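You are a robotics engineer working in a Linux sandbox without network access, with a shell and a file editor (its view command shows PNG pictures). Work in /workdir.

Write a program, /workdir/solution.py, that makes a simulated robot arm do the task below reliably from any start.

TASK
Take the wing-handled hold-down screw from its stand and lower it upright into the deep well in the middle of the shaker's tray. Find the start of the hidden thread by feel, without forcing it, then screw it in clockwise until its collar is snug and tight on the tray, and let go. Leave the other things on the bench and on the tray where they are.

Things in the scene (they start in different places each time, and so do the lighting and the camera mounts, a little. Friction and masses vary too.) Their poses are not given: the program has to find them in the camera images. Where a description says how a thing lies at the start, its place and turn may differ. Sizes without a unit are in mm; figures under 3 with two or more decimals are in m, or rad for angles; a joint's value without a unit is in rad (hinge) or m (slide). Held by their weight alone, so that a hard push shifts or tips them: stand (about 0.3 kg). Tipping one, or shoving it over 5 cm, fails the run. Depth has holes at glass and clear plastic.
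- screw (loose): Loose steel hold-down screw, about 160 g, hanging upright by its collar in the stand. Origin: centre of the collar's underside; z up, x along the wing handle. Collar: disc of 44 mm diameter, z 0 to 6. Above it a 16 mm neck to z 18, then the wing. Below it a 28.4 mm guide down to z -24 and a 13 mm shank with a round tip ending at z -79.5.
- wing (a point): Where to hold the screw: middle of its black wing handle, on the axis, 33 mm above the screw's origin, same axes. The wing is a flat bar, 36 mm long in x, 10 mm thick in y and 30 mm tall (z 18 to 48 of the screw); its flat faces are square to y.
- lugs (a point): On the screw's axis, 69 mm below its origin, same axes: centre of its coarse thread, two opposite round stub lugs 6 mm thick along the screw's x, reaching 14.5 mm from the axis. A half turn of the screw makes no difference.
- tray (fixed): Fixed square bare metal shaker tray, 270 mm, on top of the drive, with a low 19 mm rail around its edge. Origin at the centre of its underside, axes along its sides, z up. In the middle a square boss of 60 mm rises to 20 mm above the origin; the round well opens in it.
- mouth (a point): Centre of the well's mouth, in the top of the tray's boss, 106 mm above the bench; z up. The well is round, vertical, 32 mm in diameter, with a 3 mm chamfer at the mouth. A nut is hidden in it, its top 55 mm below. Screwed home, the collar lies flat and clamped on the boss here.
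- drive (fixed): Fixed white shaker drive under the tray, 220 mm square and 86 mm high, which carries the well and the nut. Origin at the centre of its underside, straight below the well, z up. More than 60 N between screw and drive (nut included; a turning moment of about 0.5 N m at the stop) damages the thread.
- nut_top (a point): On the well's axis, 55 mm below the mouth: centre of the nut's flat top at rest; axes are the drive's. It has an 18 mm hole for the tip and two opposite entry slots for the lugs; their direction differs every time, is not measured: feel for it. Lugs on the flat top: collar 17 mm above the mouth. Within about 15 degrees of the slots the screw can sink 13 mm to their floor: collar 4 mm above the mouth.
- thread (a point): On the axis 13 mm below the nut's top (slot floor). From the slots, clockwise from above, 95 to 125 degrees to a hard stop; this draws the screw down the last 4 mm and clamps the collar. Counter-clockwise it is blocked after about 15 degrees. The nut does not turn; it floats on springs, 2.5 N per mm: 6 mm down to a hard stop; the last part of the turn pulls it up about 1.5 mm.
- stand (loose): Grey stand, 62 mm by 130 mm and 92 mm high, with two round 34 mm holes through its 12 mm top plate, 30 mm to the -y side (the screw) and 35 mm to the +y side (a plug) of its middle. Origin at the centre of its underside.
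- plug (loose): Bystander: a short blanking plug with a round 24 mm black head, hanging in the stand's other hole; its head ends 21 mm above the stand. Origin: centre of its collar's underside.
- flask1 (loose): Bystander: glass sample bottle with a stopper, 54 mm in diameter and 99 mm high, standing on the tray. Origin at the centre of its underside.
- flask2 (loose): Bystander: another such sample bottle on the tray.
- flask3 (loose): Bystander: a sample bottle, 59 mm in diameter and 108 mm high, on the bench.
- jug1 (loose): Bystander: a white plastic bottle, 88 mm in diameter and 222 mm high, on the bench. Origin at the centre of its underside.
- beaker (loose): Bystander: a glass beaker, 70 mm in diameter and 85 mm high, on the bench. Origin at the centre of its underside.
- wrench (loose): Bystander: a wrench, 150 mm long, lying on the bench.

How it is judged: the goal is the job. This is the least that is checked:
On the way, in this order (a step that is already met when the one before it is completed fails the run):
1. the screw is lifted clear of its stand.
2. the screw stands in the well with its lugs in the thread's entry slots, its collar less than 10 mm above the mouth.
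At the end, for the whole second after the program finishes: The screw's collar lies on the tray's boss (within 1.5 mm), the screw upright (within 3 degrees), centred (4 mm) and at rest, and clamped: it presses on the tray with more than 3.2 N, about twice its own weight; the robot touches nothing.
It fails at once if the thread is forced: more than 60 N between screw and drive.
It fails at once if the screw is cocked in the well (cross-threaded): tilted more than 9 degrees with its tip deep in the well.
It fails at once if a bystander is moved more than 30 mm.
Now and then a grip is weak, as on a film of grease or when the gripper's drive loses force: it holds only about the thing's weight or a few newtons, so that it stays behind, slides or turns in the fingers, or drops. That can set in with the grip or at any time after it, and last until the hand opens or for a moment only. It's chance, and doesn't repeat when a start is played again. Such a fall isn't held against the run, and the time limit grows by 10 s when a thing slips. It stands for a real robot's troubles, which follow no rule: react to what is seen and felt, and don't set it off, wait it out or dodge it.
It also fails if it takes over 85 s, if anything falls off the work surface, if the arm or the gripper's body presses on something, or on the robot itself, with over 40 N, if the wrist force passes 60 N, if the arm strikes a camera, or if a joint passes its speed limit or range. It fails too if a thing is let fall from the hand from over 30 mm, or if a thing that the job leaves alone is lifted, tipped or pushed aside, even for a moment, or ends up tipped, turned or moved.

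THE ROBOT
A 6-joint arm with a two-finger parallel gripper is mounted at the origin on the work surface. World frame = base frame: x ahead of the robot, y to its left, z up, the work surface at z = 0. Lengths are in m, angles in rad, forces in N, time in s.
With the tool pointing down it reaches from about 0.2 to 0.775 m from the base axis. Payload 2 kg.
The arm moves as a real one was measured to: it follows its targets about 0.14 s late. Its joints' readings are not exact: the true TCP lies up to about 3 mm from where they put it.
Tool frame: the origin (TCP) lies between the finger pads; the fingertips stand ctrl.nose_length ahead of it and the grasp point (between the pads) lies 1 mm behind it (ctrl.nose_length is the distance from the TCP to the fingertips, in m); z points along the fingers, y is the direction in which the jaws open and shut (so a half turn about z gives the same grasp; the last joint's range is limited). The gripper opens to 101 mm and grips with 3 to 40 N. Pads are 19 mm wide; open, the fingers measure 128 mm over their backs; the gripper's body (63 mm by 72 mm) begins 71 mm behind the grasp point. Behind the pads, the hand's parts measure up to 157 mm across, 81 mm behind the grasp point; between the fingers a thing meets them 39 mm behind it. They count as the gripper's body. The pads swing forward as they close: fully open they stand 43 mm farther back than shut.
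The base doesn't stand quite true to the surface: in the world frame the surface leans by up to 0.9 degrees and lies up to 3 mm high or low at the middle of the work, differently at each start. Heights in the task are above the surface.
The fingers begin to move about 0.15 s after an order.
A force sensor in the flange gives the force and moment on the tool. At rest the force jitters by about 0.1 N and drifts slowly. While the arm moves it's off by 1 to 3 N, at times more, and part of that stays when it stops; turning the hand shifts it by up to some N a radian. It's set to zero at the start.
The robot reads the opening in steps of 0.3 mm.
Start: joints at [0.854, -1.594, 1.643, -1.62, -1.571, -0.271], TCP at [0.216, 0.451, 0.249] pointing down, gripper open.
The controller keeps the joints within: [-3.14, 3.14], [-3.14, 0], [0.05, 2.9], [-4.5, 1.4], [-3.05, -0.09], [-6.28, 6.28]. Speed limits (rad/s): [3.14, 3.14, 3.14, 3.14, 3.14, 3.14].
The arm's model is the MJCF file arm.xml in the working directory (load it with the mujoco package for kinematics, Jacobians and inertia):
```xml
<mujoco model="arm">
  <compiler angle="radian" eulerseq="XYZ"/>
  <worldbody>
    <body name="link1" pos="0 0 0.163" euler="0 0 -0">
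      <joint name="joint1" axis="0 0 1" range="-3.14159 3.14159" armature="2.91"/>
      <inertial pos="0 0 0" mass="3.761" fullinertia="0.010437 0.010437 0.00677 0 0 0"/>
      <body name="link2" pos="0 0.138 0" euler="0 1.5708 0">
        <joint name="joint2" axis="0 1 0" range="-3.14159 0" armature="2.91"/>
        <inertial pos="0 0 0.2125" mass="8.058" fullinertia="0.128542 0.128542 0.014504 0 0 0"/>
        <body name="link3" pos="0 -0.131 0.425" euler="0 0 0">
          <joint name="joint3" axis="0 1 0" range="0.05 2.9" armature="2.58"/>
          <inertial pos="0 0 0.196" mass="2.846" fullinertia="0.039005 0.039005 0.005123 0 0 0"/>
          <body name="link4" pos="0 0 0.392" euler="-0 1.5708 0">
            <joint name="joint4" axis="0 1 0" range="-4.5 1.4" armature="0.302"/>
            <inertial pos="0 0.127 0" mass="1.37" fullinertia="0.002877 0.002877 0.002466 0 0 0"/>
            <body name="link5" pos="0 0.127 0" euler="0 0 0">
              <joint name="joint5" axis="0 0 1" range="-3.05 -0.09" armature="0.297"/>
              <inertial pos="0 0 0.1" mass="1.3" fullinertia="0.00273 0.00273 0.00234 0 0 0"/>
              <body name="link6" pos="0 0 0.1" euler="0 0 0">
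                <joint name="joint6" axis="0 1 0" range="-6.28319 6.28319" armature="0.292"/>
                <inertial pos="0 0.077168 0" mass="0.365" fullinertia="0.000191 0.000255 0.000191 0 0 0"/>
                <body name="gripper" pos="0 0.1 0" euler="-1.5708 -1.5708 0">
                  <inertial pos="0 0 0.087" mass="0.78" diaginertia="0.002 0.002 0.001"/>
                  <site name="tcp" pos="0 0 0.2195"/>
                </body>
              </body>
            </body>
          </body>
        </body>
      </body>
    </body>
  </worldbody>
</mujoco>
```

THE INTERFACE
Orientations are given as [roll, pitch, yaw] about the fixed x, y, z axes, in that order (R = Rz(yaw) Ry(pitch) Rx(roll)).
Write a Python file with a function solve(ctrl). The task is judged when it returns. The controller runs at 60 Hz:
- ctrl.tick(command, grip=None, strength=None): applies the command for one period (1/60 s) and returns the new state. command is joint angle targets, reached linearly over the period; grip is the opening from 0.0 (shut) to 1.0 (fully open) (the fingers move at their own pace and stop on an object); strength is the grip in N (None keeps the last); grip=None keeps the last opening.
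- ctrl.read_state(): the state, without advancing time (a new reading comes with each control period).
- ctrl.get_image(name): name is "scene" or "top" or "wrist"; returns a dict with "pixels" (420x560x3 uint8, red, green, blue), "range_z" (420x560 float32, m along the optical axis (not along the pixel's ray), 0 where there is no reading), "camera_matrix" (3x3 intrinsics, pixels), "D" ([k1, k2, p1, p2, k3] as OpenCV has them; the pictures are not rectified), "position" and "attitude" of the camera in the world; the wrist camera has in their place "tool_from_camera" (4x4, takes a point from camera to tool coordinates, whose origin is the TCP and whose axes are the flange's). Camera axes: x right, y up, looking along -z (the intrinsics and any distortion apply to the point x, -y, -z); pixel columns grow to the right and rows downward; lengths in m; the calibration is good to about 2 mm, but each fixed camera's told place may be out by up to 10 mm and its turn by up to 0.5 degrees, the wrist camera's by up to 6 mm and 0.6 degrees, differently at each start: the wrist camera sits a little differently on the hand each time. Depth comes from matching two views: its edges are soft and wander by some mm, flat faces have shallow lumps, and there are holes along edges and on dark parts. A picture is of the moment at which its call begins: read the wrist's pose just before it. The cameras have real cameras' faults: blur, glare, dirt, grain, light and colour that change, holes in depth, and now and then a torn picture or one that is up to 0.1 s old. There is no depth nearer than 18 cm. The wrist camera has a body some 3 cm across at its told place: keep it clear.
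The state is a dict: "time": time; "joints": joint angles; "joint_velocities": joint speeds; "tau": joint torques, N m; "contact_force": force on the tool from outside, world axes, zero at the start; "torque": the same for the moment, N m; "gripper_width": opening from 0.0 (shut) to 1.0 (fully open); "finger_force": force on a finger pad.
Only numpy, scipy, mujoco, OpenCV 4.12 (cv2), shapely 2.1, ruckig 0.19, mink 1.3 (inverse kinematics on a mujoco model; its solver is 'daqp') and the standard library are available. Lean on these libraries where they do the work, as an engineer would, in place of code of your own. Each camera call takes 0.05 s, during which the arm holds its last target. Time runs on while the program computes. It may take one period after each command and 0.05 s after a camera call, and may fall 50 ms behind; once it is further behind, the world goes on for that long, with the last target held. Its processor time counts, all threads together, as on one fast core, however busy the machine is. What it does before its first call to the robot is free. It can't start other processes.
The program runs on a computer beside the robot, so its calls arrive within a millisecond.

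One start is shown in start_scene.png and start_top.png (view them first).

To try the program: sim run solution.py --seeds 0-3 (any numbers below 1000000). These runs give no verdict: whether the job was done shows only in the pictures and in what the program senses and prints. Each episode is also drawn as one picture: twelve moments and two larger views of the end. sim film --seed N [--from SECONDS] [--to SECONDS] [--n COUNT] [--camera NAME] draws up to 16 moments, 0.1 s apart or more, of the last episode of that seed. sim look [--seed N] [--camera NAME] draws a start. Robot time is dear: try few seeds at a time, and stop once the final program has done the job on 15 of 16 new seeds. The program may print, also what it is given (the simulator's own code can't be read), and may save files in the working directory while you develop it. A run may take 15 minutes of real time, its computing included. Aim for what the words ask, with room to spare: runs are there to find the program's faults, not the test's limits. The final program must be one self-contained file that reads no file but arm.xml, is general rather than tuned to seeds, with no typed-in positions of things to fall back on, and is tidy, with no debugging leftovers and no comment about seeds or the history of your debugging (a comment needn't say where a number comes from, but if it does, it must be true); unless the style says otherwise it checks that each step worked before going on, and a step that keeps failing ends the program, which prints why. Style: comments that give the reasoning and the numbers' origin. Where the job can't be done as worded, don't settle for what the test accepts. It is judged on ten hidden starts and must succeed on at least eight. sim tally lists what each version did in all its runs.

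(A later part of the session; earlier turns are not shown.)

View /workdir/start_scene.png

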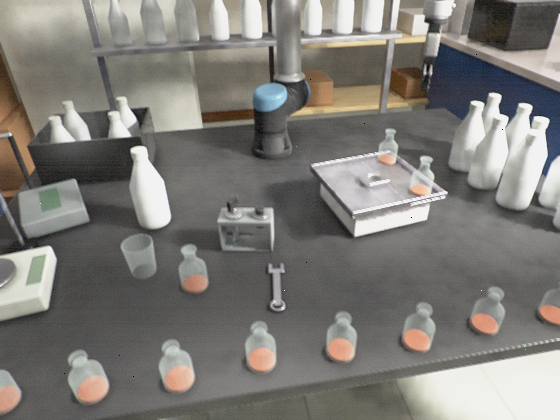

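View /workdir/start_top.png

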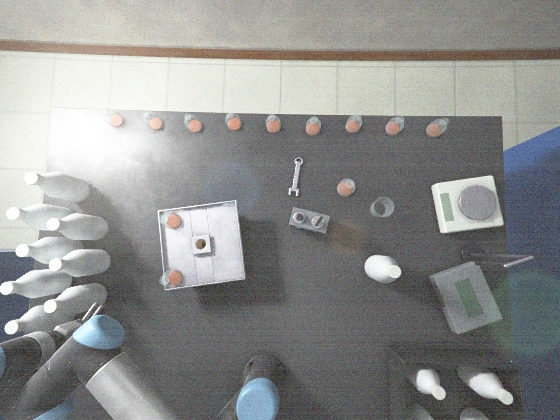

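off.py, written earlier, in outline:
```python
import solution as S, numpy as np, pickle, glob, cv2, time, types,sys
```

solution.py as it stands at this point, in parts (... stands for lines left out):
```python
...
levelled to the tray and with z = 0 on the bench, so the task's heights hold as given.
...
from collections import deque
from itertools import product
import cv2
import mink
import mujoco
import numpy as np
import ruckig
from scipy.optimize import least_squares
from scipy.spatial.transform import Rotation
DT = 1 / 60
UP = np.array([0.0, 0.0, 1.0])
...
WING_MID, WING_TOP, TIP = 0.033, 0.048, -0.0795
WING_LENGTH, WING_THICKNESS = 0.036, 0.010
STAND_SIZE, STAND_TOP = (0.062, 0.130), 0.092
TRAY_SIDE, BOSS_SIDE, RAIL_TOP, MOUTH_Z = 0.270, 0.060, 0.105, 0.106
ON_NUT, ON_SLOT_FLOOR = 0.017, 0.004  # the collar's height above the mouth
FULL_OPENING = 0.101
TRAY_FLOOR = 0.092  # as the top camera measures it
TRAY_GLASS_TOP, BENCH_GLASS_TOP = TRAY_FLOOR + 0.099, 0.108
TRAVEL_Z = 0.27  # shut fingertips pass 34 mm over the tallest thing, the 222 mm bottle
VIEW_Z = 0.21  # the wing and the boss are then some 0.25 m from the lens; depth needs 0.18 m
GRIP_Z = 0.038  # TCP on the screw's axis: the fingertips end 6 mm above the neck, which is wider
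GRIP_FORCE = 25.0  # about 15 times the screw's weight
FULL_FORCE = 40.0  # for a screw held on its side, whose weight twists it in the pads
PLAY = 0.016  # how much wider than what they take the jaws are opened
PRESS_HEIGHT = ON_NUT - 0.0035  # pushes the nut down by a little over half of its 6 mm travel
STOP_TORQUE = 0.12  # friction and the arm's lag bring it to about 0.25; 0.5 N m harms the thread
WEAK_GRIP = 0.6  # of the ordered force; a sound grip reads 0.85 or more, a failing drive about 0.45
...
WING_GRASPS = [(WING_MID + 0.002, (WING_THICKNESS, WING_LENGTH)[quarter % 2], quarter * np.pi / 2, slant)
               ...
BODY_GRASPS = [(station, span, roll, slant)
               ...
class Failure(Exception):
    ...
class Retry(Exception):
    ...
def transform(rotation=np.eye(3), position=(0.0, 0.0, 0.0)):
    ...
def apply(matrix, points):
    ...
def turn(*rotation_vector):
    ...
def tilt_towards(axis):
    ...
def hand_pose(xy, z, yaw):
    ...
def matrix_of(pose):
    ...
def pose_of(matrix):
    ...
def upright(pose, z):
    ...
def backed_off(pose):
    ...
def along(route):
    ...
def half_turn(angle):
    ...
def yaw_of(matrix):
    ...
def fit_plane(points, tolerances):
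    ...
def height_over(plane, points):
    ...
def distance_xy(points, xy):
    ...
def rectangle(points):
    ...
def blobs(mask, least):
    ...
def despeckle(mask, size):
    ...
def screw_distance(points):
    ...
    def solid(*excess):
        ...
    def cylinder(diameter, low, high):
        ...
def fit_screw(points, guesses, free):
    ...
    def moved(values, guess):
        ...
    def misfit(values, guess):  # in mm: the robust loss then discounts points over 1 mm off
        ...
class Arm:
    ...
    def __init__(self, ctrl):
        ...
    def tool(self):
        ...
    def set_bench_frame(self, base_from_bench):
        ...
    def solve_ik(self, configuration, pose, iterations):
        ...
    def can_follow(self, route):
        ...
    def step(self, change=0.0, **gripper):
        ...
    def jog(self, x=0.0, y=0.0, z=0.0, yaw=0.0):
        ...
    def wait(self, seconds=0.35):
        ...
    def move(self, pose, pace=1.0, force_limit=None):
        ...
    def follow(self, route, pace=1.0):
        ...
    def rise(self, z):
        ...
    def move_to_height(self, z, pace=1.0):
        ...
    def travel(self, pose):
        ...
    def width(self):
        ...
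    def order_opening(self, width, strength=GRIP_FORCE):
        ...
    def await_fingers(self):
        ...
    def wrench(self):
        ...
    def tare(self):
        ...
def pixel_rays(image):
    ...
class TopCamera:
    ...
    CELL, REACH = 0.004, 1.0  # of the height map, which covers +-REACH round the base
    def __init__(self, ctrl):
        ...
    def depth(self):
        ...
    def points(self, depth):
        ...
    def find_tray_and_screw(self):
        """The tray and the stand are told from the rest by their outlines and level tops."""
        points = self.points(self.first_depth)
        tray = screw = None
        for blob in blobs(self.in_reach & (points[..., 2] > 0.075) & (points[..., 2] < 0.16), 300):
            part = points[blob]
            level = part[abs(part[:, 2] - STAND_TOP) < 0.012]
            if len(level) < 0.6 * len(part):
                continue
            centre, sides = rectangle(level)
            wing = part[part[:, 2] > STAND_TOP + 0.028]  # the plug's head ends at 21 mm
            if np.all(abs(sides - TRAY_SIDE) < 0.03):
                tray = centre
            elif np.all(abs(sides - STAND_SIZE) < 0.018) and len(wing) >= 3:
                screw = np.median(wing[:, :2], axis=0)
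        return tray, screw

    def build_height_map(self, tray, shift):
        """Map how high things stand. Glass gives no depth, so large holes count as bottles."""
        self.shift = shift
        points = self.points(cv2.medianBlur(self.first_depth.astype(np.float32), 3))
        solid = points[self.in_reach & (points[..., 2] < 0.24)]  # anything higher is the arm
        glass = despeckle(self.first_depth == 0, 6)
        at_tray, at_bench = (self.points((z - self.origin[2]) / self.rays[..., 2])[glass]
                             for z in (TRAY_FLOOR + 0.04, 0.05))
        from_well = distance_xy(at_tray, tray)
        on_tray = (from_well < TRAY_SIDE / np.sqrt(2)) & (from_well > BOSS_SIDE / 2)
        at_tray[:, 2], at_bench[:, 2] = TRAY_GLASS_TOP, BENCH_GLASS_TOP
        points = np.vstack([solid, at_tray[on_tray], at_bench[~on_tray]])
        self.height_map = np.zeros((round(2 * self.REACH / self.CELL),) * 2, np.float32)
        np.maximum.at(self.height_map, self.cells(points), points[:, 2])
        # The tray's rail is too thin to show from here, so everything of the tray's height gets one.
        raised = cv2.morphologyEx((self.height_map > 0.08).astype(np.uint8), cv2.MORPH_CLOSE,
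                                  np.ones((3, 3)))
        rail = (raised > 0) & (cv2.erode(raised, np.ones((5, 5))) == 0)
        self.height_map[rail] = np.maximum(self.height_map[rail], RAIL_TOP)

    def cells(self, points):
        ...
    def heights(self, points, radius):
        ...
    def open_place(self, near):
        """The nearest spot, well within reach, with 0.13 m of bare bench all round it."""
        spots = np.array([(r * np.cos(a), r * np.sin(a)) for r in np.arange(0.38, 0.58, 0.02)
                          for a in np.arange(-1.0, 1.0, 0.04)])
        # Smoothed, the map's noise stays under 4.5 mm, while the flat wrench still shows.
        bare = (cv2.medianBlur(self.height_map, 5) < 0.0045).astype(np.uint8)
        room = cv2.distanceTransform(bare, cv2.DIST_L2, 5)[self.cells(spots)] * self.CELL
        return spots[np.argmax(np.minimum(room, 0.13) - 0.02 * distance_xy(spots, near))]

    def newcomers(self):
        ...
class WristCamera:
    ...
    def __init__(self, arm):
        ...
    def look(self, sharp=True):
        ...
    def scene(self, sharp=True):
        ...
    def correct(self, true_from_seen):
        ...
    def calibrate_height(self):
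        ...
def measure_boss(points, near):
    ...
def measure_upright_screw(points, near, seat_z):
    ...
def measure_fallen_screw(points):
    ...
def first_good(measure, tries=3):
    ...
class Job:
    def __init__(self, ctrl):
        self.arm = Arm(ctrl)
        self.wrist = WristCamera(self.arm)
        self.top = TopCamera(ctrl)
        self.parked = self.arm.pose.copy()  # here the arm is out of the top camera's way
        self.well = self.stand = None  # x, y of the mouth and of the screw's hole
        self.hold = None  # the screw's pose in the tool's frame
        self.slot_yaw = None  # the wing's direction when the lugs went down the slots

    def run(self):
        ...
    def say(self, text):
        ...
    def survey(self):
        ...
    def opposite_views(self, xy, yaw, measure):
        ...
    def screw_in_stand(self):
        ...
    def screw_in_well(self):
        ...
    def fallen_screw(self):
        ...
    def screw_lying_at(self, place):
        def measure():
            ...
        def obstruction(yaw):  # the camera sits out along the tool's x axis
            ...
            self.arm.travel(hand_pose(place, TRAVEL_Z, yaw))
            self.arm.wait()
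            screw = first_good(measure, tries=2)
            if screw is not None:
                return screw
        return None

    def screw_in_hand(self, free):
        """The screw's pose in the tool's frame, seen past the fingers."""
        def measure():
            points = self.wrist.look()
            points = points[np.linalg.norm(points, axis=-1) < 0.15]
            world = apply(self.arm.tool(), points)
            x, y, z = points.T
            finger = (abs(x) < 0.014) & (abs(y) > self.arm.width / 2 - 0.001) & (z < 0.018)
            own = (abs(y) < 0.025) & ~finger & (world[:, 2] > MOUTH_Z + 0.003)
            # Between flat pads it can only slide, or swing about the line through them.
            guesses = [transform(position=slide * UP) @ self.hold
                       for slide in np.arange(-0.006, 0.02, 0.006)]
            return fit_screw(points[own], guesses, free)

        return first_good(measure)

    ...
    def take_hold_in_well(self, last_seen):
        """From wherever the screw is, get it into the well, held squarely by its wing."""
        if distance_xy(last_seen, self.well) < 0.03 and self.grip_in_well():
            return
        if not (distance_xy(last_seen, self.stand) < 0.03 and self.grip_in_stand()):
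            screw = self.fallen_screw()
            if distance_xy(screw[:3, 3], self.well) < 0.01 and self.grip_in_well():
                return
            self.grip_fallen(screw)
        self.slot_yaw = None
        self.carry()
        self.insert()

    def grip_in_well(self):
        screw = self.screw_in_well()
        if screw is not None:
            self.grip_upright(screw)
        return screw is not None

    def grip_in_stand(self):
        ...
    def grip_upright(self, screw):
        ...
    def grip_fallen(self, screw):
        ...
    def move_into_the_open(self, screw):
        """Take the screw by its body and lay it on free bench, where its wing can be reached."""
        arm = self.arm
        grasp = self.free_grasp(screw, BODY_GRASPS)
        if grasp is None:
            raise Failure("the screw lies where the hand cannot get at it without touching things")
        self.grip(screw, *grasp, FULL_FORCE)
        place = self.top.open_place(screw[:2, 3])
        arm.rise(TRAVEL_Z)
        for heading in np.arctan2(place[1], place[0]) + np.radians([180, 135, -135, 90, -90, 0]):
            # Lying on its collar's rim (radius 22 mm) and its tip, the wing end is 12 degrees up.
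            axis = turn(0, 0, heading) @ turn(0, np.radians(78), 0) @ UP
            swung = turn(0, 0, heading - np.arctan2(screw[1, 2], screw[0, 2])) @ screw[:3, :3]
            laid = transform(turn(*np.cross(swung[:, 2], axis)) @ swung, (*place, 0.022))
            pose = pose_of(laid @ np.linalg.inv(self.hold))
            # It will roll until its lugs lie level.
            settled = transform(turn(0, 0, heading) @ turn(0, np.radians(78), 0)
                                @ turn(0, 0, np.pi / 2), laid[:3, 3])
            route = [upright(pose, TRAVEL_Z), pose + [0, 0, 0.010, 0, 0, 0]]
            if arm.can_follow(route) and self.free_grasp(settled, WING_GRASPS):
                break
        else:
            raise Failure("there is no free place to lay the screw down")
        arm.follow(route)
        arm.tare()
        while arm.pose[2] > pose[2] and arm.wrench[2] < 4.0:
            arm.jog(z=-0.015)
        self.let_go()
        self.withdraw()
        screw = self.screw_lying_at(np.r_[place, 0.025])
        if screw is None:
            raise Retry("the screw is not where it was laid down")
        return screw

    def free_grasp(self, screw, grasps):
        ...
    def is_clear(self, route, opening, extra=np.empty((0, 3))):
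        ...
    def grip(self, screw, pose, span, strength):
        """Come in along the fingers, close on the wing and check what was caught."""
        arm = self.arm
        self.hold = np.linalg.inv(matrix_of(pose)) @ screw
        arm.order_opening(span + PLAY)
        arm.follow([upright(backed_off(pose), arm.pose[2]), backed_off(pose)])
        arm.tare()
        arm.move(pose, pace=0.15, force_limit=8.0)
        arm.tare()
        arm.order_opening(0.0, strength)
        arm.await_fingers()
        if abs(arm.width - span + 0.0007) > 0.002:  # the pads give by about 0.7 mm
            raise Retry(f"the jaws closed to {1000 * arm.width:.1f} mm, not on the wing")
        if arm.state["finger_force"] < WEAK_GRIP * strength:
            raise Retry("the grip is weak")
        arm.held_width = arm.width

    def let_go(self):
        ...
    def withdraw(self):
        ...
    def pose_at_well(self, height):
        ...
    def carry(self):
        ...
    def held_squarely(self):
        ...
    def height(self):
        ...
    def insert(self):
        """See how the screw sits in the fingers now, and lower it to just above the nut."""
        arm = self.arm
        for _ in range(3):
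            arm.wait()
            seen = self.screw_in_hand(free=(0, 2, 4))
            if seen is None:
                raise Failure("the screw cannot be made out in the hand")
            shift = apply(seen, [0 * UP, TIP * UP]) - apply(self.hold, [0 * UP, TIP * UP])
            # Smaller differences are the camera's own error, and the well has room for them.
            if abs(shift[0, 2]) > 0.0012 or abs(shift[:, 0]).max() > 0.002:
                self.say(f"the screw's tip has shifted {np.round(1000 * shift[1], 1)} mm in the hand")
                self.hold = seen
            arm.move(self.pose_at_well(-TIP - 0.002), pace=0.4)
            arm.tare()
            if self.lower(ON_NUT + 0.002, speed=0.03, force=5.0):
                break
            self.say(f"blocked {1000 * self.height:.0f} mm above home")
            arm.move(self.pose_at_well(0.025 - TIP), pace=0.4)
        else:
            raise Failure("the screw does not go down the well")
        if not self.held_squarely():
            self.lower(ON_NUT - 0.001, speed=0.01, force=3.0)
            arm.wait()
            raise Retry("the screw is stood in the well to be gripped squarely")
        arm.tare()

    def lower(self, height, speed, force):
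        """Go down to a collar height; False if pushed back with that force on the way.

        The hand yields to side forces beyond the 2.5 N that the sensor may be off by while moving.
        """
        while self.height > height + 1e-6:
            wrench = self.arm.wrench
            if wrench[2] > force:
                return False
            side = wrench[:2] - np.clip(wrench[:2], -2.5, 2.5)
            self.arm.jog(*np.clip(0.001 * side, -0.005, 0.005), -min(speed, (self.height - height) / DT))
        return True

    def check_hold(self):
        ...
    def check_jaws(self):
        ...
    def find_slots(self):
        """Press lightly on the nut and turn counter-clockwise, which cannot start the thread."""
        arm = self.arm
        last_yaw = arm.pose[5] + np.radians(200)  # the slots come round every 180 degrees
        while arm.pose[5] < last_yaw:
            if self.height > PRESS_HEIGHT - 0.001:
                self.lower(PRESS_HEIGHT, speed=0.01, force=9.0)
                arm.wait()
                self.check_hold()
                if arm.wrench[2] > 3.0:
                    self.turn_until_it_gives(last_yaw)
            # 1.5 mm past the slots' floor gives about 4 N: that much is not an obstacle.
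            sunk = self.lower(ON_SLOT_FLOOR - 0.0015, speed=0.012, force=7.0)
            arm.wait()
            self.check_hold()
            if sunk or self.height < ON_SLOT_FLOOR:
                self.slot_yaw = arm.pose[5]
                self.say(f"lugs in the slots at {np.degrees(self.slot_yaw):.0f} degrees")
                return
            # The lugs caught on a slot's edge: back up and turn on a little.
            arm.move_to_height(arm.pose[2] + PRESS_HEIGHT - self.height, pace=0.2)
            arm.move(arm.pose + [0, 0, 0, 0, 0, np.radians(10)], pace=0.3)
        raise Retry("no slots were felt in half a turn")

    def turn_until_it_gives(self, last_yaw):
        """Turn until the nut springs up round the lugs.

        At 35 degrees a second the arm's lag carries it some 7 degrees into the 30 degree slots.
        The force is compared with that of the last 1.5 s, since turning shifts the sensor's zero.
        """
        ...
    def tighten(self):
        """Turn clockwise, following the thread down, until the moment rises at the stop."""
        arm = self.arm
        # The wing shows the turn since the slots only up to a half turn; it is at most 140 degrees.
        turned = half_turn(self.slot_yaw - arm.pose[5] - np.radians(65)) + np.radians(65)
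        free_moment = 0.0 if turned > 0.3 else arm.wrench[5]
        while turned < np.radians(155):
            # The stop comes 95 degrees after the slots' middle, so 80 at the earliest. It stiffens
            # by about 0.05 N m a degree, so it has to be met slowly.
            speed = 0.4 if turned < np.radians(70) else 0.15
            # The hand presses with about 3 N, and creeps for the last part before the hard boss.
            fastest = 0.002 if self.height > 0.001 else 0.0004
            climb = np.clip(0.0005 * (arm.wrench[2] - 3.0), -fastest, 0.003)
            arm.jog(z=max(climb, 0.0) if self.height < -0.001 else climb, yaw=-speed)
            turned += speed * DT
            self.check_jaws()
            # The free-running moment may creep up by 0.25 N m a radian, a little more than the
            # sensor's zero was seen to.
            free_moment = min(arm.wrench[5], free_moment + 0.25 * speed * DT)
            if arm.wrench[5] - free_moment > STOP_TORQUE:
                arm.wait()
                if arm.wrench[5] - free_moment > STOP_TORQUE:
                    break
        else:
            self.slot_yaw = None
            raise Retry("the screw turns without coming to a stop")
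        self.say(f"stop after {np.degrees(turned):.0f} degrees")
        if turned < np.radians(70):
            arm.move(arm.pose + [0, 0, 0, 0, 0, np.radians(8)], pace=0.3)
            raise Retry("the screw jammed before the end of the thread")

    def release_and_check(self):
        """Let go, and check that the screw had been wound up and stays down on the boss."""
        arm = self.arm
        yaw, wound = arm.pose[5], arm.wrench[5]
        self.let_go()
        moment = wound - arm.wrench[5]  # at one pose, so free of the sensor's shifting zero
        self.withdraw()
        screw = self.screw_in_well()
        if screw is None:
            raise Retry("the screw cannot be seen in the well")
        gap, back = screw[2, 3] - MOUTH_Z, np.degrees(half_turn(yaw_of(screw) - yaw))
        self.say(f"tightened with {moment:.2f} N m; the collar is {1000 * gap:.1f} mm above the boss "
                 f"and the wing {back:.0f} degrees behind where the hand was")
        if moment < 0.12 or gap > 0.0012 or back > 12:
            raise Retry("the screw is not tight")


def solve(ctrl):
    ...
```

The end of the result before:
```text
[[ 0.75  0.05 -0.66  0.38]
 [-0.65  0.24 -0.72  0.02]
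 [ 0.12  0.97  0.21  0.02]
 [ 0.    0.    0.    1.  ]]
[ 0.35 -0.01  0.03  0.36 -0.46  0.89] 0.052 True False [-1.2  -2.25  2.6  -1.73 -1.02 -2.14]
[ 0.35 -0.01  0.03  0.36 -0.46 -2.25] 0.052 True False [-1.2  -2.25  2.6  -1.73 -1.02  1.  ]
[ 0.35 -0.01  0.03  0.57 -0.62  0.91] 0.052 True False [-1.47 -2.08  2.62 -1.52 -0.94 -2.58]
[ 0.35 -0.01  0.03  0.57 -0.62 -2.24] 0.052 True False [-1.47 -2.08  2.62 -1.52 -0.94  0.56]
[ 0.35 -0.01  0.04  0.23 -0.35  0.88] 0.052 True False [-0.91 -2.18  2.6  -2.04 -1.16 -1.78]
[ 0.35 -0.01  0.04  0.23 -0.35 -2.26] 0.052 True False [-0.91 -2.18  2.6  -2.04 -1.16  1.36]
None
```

```bash
cd /workdir; python3 - <<'E'
s=open('solution.py').read()
s=s.replace('''        for heading in np.arctan2(place[1], place[0]) + np.radians([180, 135, -135, 90, -90, 0]):
''','''        # Best across the arm's reach: a hand leaning that way neither folds nor stretches the arm.
        for heading in np.arctan2(place[1], place[0]) + np.radians([90, -90, 45, -45, 135, -135]):
''')
s=s.replace("np.arange(0.38, 0.58, 0.02)","np.arange(0.40, 0.58, 0.02)")
open('solution.py','w').write(s)
E
(cat solution.py; echo "FR=[.25]"; cat drop.txt tap.txt) > dev.py; sim run dev.py --seeds 10;  (cat solution.py; echo "FR=[.75]"; cat drop.txt tap.txt) > dev.py; sim run dev.py --seeds 13
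```

```text
seed 10: ran (80.88 s, 0.37 s of it while the program computed)
  peaks (forces smoothed over 0.04 s; joint_speed as a share of its limit): {'wrist_N': 5.43, 'joint_speed': 0.63}
  printed:
      6.1 s: well at [0.6518 0.1843 0.1056]
     18.2 s: INJECT 0.25
     18.8 s: the screw has left the fingers; looking again
     25.2 s: the screw lies at [ 0.539 -0.012  0.022]
     52.6 s: the screw's tip has shifted [1.4 0.  1.8] mm in the hand
     56.5 s: the screw is stood in the well to be gripped squarely; looking again
     69.7 s: lugs in the slots at -39 degrees
     76.8 s: stop after 102 degrees
     79.4 s: tightened with 0.28 N m; the collar is 0.3 mm above the boss and the wing 5 degrees behind where the hand was
    done: the screw is home and clamped
    d/r_764559021.pkl
seed 10 drawn, picture: /workdir/pics/film_26_10.png
1 run
seed 13: ran (70.82 s)
  peaks (forces smoothed over 0.04 s; joint_speed as a share of its limit): {'wrist_N': 5.85, 'joint_speed': 0.63}
  printed:
      5.8 s: well at [0.5145 0.1806 0.1066]
     18.3 s: INJECT 0.75
     18.9 s: the screw has left the fingers; looking again
     30.6 s: the screw lies at [0.566 0.06  0.114]
     43.8 s: the screw is stood in the well to be gripped squarely; looking again
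     59.6 s: lugs in the slots at 52 degrees
     66.7 s: stop after 102 degrees
     69.5 s: tightened with 0.29 N m; the collar is 0.2 mm above the boss and the wing 3 degrees behind where the hand was
    done: the screw is home and clamped
    d/r_671347979.pkl
seed 13 drawn, picture: /workdir/pics/film_27_13.png
1 run
```

View /workdir/pics/film_26_10.png

```bash
cd /workdir; cat solution.py tap.txt > dev.py; sim run dev.py --seeds 20-27 | grep -v drawn
```

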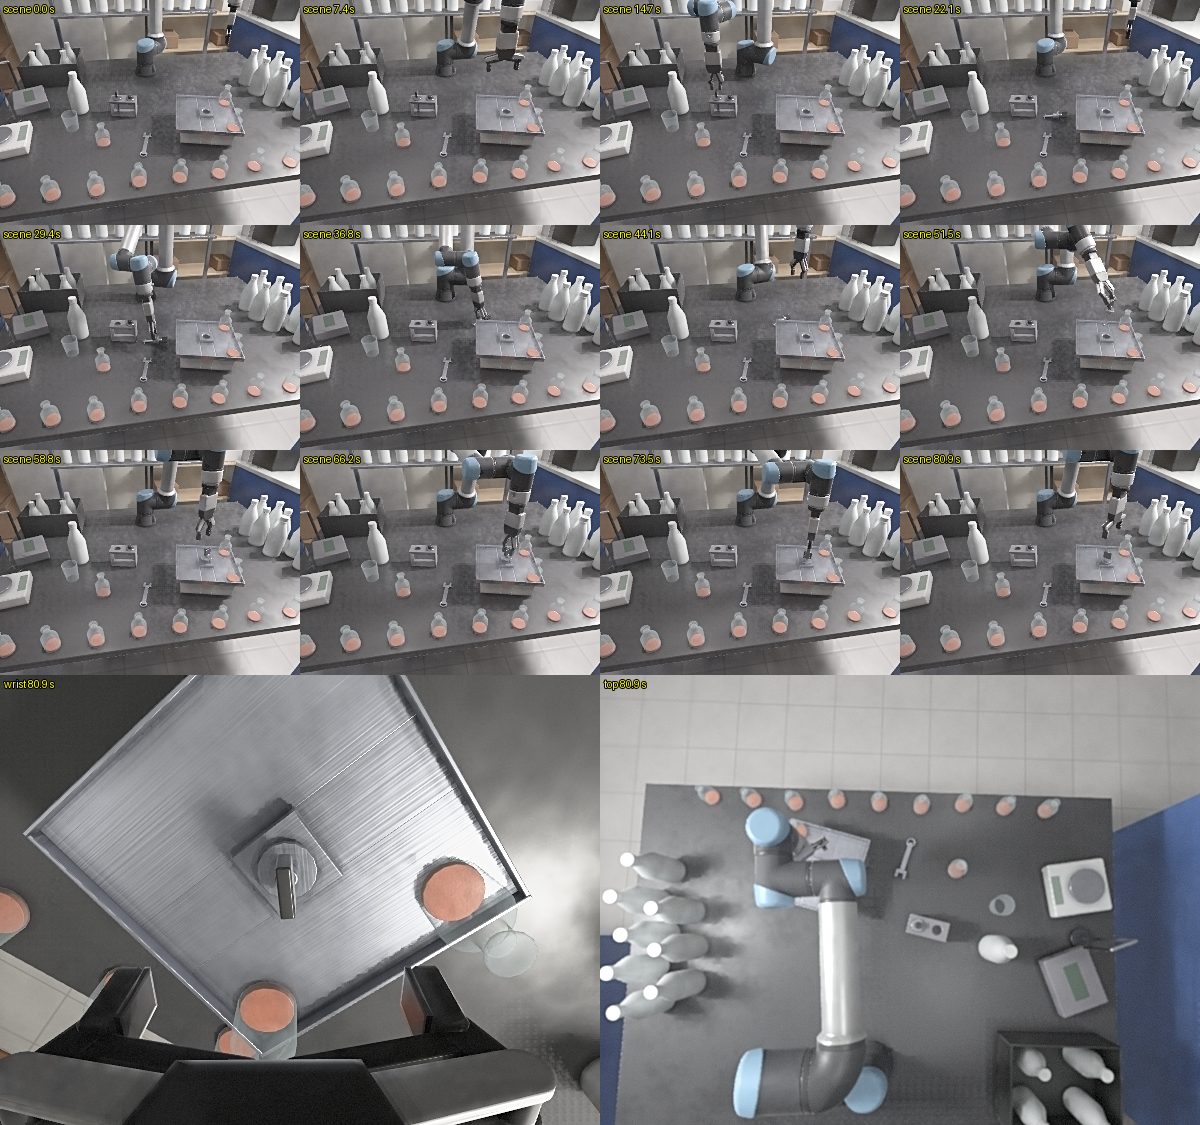

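```text
seed 20: ran (39.38 s)
  peaks (forces smoothed over 0.04 s; joint_speed as a share of its limit): {'wrist_N': 3.74, 'joint_speed': 0.63}
  printed:
      5.7 s: well at [0.4799 0.1498 0.1025]
     27.1 s: lugs in the slots at 35 degrees
     35.4 s: stop after 112 degrees
     38.0 s: tightened with 0.23 N m; the collar is 0.2 mm above the boss and the wing 3 degrees behind where the hand was
    done: the screw is home and clamped
    d/r_277562895.pkl
seed 21: ran (39.28 s)
  peaks (forces smoothed over 0.04 s; joint_speed as a share of its limit): {'wrist_N': 6.12, 'joint_speed': 0.63}
  printed:
      5.9 s: well at [0.586  0.1029 0.1042]
     28.0 s: lugs in the slots at 57 degrees
     35.3 s: stop after 104 degrees
     37.9 s: tightened with 0.18 N m; the collar is 0.3 mm above the boss and the wing 3 degrees behind where the hand was
    done: the screw is home and clamped
    d/r_383418685.pkl
seed 22: ran (40.08 s, 0.05 s of it while the program computed)
  peaks (forces smoothed over 0.04 s; joint_speed as a share of its limit): {'wrist_N': 5.27, 'joint_speed': 0.63}
  printed:
      6.0 s: well at [0.6146 0.2122 0.1008]
     28.4 s: lugs in the slots at 99 degrees
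     36.1 s: stop after 106 degrees
     38.7 s: tightened with 0.23 N m; the collar is 0.2 mm above the boss and the wing 4 degrees behind where the hand was
    done: the screw is home and clamped
    d/r_930650610.pkl
seed 23: ran (38.65 s)
  peaks (forces smoothed over 0.04 s; joint_speed as a share of its limit): {'wrist_N': 4.02, 'joint_speed': 0.63}
  printed:
      5.7 s: well at [0.509  0.2192 0.1049]
     26.2 s: lugs in the slots at 23 degrees
     34.7 s: stop after 113 degrees
     37.3 s: tightened with 0.26 N m; the collar is 0.2 mm above the boss and the wing 4 degrees behind where the hand was
    done: the screw is home and clamped
    d/r_341337707.pkl
seed 24: ran (41.14 s, 0.07 s of it while the program computed)
  peaks (forces smoothed over 0.04 s; joint_speed as a share of its limit): {'wrist_N': 6.01, 'joint_speed': 0.63}
  printed:
      5.9 s: well at [0.6046 0.1681 0.108 ]
     29.4 s: lugs in the slots at 37 degrees
     37.0 s: stop after 106 degrees
     39.7 s: tightened with 0.26 N m; the collar is 0.3 mm above the boss and the wing 4 degrees behind where the hand was
    done: the screw is home and clamped
    d/r_857665076.pkl
seed 25: ran (40.4 s, 0.07 s of it while the program computed)
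  peaks (forces smoothed over 0.04 s; joint_speed as a share of its limit): {'wrist_N': 5.45, 'joint_speed': 0.63}
  printed:
      5.8 s: well at [0.5622 0.1746 0.1045]
     29.0 s: lugs in the slots at 98 degrees
     36.4 s: stop after 104 degrees
     39.0 s: tightened with 0.25 N m; the collar is 0.2 mm above the boss and the wing 5 degrees behind where the hand was
    done: the screw is home and clamped
    d/r_351789478.pkl
seed 26: ran (41.79 s, 0.12 s of it while the program computed)
  peaks (forces smoothed over 0.04 s; joint_speed as a share of its limit): {'wrist_N': 5.46, 'joint_speed': 0.63}
  printed:
      6.0 s: well at [0.6423 0.1293 0.1005]
     30.8 s: lugs in the slots at 186 degrees
     37.8 s: stop after 101 degrees
     40.4 s: tightened with 0.24 N m; the collar is 0.3 mm above the boss and the wing 3 degrees behind where the hand was
    done: the screw is home and clamped
    d/r_343126663.pkl
seed 27: ran (40.6 s, 0.1 s of it while the program computed)
  peaks (forces smoothed over 0.04 s; joint_speed as a share of its limit): {'wrist_N': 5.41, 'joint_speed': 0.63}
  printed:
      5.8 s: well at [0.5414 0.2107 0.1093]
     28.7 s: lugs in the slots at 129 degrees
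     36.4 s: stop after 107 degrees
     39.2 s: tightened with 0.28 N m; the collar is 0.0 mm above the boss and the wing 4 degrees behind where the hand was
    done: the screw is home and clamped
    d/r_444637587.pkl
8 run
```

```bash
cd /workdir; python3 - <<'E'
s=open('solution.py').read()
def rep(a,b,new):
    global s
    i=s.index(a);j=s.index(b,i);s=s[:i]+new+s[j:]
rep('        tray = screw = None\n','    def build_height_map','''        raised = self.in_reach & (points[..., 2] > 0.075) & (points[..., 2] < 0.16)
        found = {}
        # Soft edges may join things that stand close; ever coarser despeckling parts them again.
        for blob in (blob for size in (1, 5, 9) for blob in blobs(despeckle(raised, size), 300)):
            part = points[blob]
            level = part[abs(part[:, 2] - STAND_TOP) < 0.012]  # the tray's floor is as high
            if len(level) < 0.6 * len(part):
                continue
            centre, sides = rectangle(level)
            wing = part[part[:, 2] > STAND_TOP + 0.028]  # the plug's head ends at 21 mm
            if np.all(abs(sides - TRAY_SIDE) < 0.03):
                found.setdefault("tray", centre)
            elif np.all(abs(sides - STAND_SIZE) < 0.018) and len(wing) >= 3:
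                found.setdefault("screw", np.median(wing[:, :2], axis=0))
        return found.get("tray"), found.get("screw")

''')
s=s.replace('''        screw = self.screw_in_well()
        if screw is not None:
            self.grip_upright(screw)
''','''        screw = self.screw_in_well()
        if screw is not None:
            if screw[2, 3] - MOUTH_Z > (ON_NUT + ON_SLOT_FLOOR) / 2:
                self.slot_yaw = None
            self.grip_upright(screw)
''')
s=s.replace('''            self.slot_yaw = None
            raise Retry("the screw turns''','''            raise Retry("the screw turns''')
rep('''            if seen is None:
                raise Failure("the screw cannot be made out''','            arm.tare()','''            if seen is None:
                self.say("the screw cannot be made out in the hand; going down by feel")
            else:
                self.update_hold(seen)
                arm.move(self.pose_at_well(-TIP), pace=0.4)
''')
s=s.replace('''    def lower(self''','''    def update_hold(self, seen):
        """Believe the camera if it differs by more than its own error, for which the well has room."""
        collar, tip = apply(seen, [0 * UP, TIP * UP]) - apply(self.hold, [0 * UP, TIP * UP])
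        if abs(collar[2]) > 0.0012 or max(abs(collar[0]), abs(tip[0])) > 0.002:
            self.say(f"the screw's tip has shifted by {np.round(1000 * tip, 1)} mm in the hand")
            self.hold = seen

    def lower(self''',1)
open('solution.py','w').write(s)
E
cat > off5.py <<'E'
from off import *
import collections
for f in sys.argv[1:]:
    L,IM=pickle.load(open(f,'rb'));out=[]
    for rec in IM:
        if rec[0]=='screw_in_hand':
            J=S.Job.__new__(S.Job);J.wrist,J.arm=cam(rec);J.hold=rec[4][2]
            first=not out;T=J.screw_in_hand((0,2,4) if first else (0,2))
            d=(S.apply(T,[0*S.UP,S.TIP*S.UP])-S.apply(J.hold,[0*S.UP,S.TIP*S.UP]))*1e3
            out.append((d[0,0].round(1).item(),d[1,0].round(1).item(),d[0,2].round(1).item()) if first else d[0,2].round(1).item())
    tz=np.array([l[2]['torque'][2] for l in L if l[0]=='tighten']);tz=np.convolve(tz,np.ones(5)/5,'valid');fm=tz[0];e=[]
    for k,x in enumerate(tz): fm=min(x,fm+.25*(.4 if k<180 else .15)/60);e.append(x-fm)
    fz=np.array([l[2]['contact_force'][2] for l in L if l[0]=='turn_until_it_gives'])
    tops=iter([i[3] for i in IM if i[1]=='top']);tc=S.TopCamera(types.SimpleNamespace(get_image=lambda n:next(tops)))
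    print(f,len(IM),out,'pre-stop',round(max(e[:-85]),3),'ff',min(l[2]['finger_force'] for l in L if l[0] in('tighten','lower','carry')).__round__(1),[x is not None for x in tc.find_tray_and_screw()])
E
python3 off5.py $(ls -t d/r_* | head -8) d/r_747014580.pkl d/r_940634072.pkl d/r_45140585.pkl
cat > inj.txt <<'E'

_run=Job.run
def run(s):
    a=s.arm; st=a.step; n={'k':0}; 
    def step(change=0.,**g):
        tag=s.arm.ctrl.L[-1][0] if s.arm.ctrl.L else ''
        if tag==PH:
            n['k']+=1
            if n['k']==AT: g=dict(G); s.say(f'INJECT {PH} {G}')
        st(change,**g)
    a.step=step
    _run(s)
    if PULL:
        s.grip_in_well(); z0=a.pose[2]; out=[]
        for k in range(8):
            a.move_to_height(z0+k*.00025); a.wait(.5); out.append((round(k*.25,2),round(float(a.wrench[2]),1)))
        print('pull (mm,N)',out); a.move_to_height(z0); s.let_go(); s.withdraw()
Job.run=run
E
(cat solution.py; echo "WEAK_GRIP=0;PH='tighten';AT=200;G=dict(strength=3);PULL=1"; cat inj.txt tap.txt) > dev.py; sim run dev.py --seeds 21| grep -v drawn
(cat solution.py; echo "WEAK_GRIP=0;PH='insert';AT=70;G=dict(strength=3);PULL=1"; cat inj.txt tap.txt) > dev.py; sim run dev.py --seeds 22| grep -v drawn
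```

```text
d/r_343126663.pkl 16 [(0.2, 0.4, 0.1), 0.0, 0.0] pre-stop 0.033 ff 22.4 [True, True]
d/r_351789478.pkl 16 [(0.5, 0.8, 0.4), 0.3, 0.3] pre-stop 0.013 ff 21.7 [True, True]
d/r_444637587.pkl 16 [(0.5, 0.7, 0.5), 0.4, 0.3] pre-stop 0.01 ff 22.0 [True, True]
d/r_857665076.pkl 16 [(0.4, 0.7, 0.3), 0.1, 0.3] pre-stop 0.028 ff 22.0 [True, True]
d/r_930650610.pkl 16 [(0.2, 0.3, 0.2), 0.2, 0.1] pre-stop 0.043 ff 22.1 [True, True]
d/r_383418685.pkl 16 [(0.4, 0.3, 0.4), 0.4, 0.5] pre-stop 0.055 ff 22.4 [True, True]
d/r_341337707.pkl 16 [(0.4, 1.0, 0.1), 0.0, 0.0] pre-stop 0.035 ff 21.8 [True, True]
d/r_277562895.pkl 16 [(0.5, 1.2, 0.3), 0.2, 0.1] pre-stop 0.036 ff 21.7 [True, True]
d/r_747014580.pkl 16 [(0.2, 0.5, 0.2), 0.2, 0.2] pre-stop 0.026 ff 22.3 [True, True]
d/r_940634072.pkl 16 [(-0.6, -0.7, 0.1), 0.1, 0.2] pre-stop 0.009 ff 22.2 [True, True]
d/r_45140585.pkl 16 [(0.2, 0.3, 0.1), -0.0, 0.1] pre-stop 0.056 ff 23.0 [True, True]
seed 21: ran (58.08 s, 0.1 s of it while the program computed)
  peaks (forces smoothed over 0.04 s; joint_speed as a share of its limit): {'wrist_N': 7.63, 'joint_speed': 0.63}
  printed:
      5.9 s: well at [0.586  0.1029 0.1042]
     28.0 s: lugs in the slots at 57 degrees
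     31.4 s: INJECT tighten {'strength': 3}
     31.4 s: the wing turns in the fingers; looking again
     42.2 s: stop after 104 degrees
     44.8 s: tightened with 0.26 N m; the collar is 0.3 mm above the boss and the wing 4 degrees behind where the hand was
    pull (mm,N) [(0.0, 2.1), (0.25, -0.8), (0.5, -3.0), (0.75, -5.1), (1.0, -6.0), (1.25, -6.2), (1.5, -6.9), (1.75, -7.6)]
    done: the screw is home and clamped
    d/r_465613372.pkl
1 run
seed 22: ran (58.46 s, 0.09 s of it while the program computed)
  peaks (forces smoothed over 0.04 s; joint_speed as a share of its limit): {'wrist_N': 8.05, 'joint_speed': 0.63}
  printed:
      6.0 s: well at [0.6146 0.2122 0.1008]
     20.5 s: INJECT insert {'strength': 3}
     24.4 s: the screw has slid 1.7 mm in the fingers; looking again
     35.3 s: lugs in the slots at 97 degrees
     42.6 s: stop after 104 degrees
     45.3 s: tightened with 0.22 N m; the collar is 0.3 mm above the boss and the wing 4 degrees behind where the hand was
    pull (mm,N) [(0.0, 1.8), (0.25, -0.7), (0.5, -3.2), (0.75, -4.7), (1.0, -6.4), (1.25, -7.0), (1.5, -7.6), (1.75, -8.5)]
    done: the screw is home and clamped
    d/r_350913483.pkl
1 run
```

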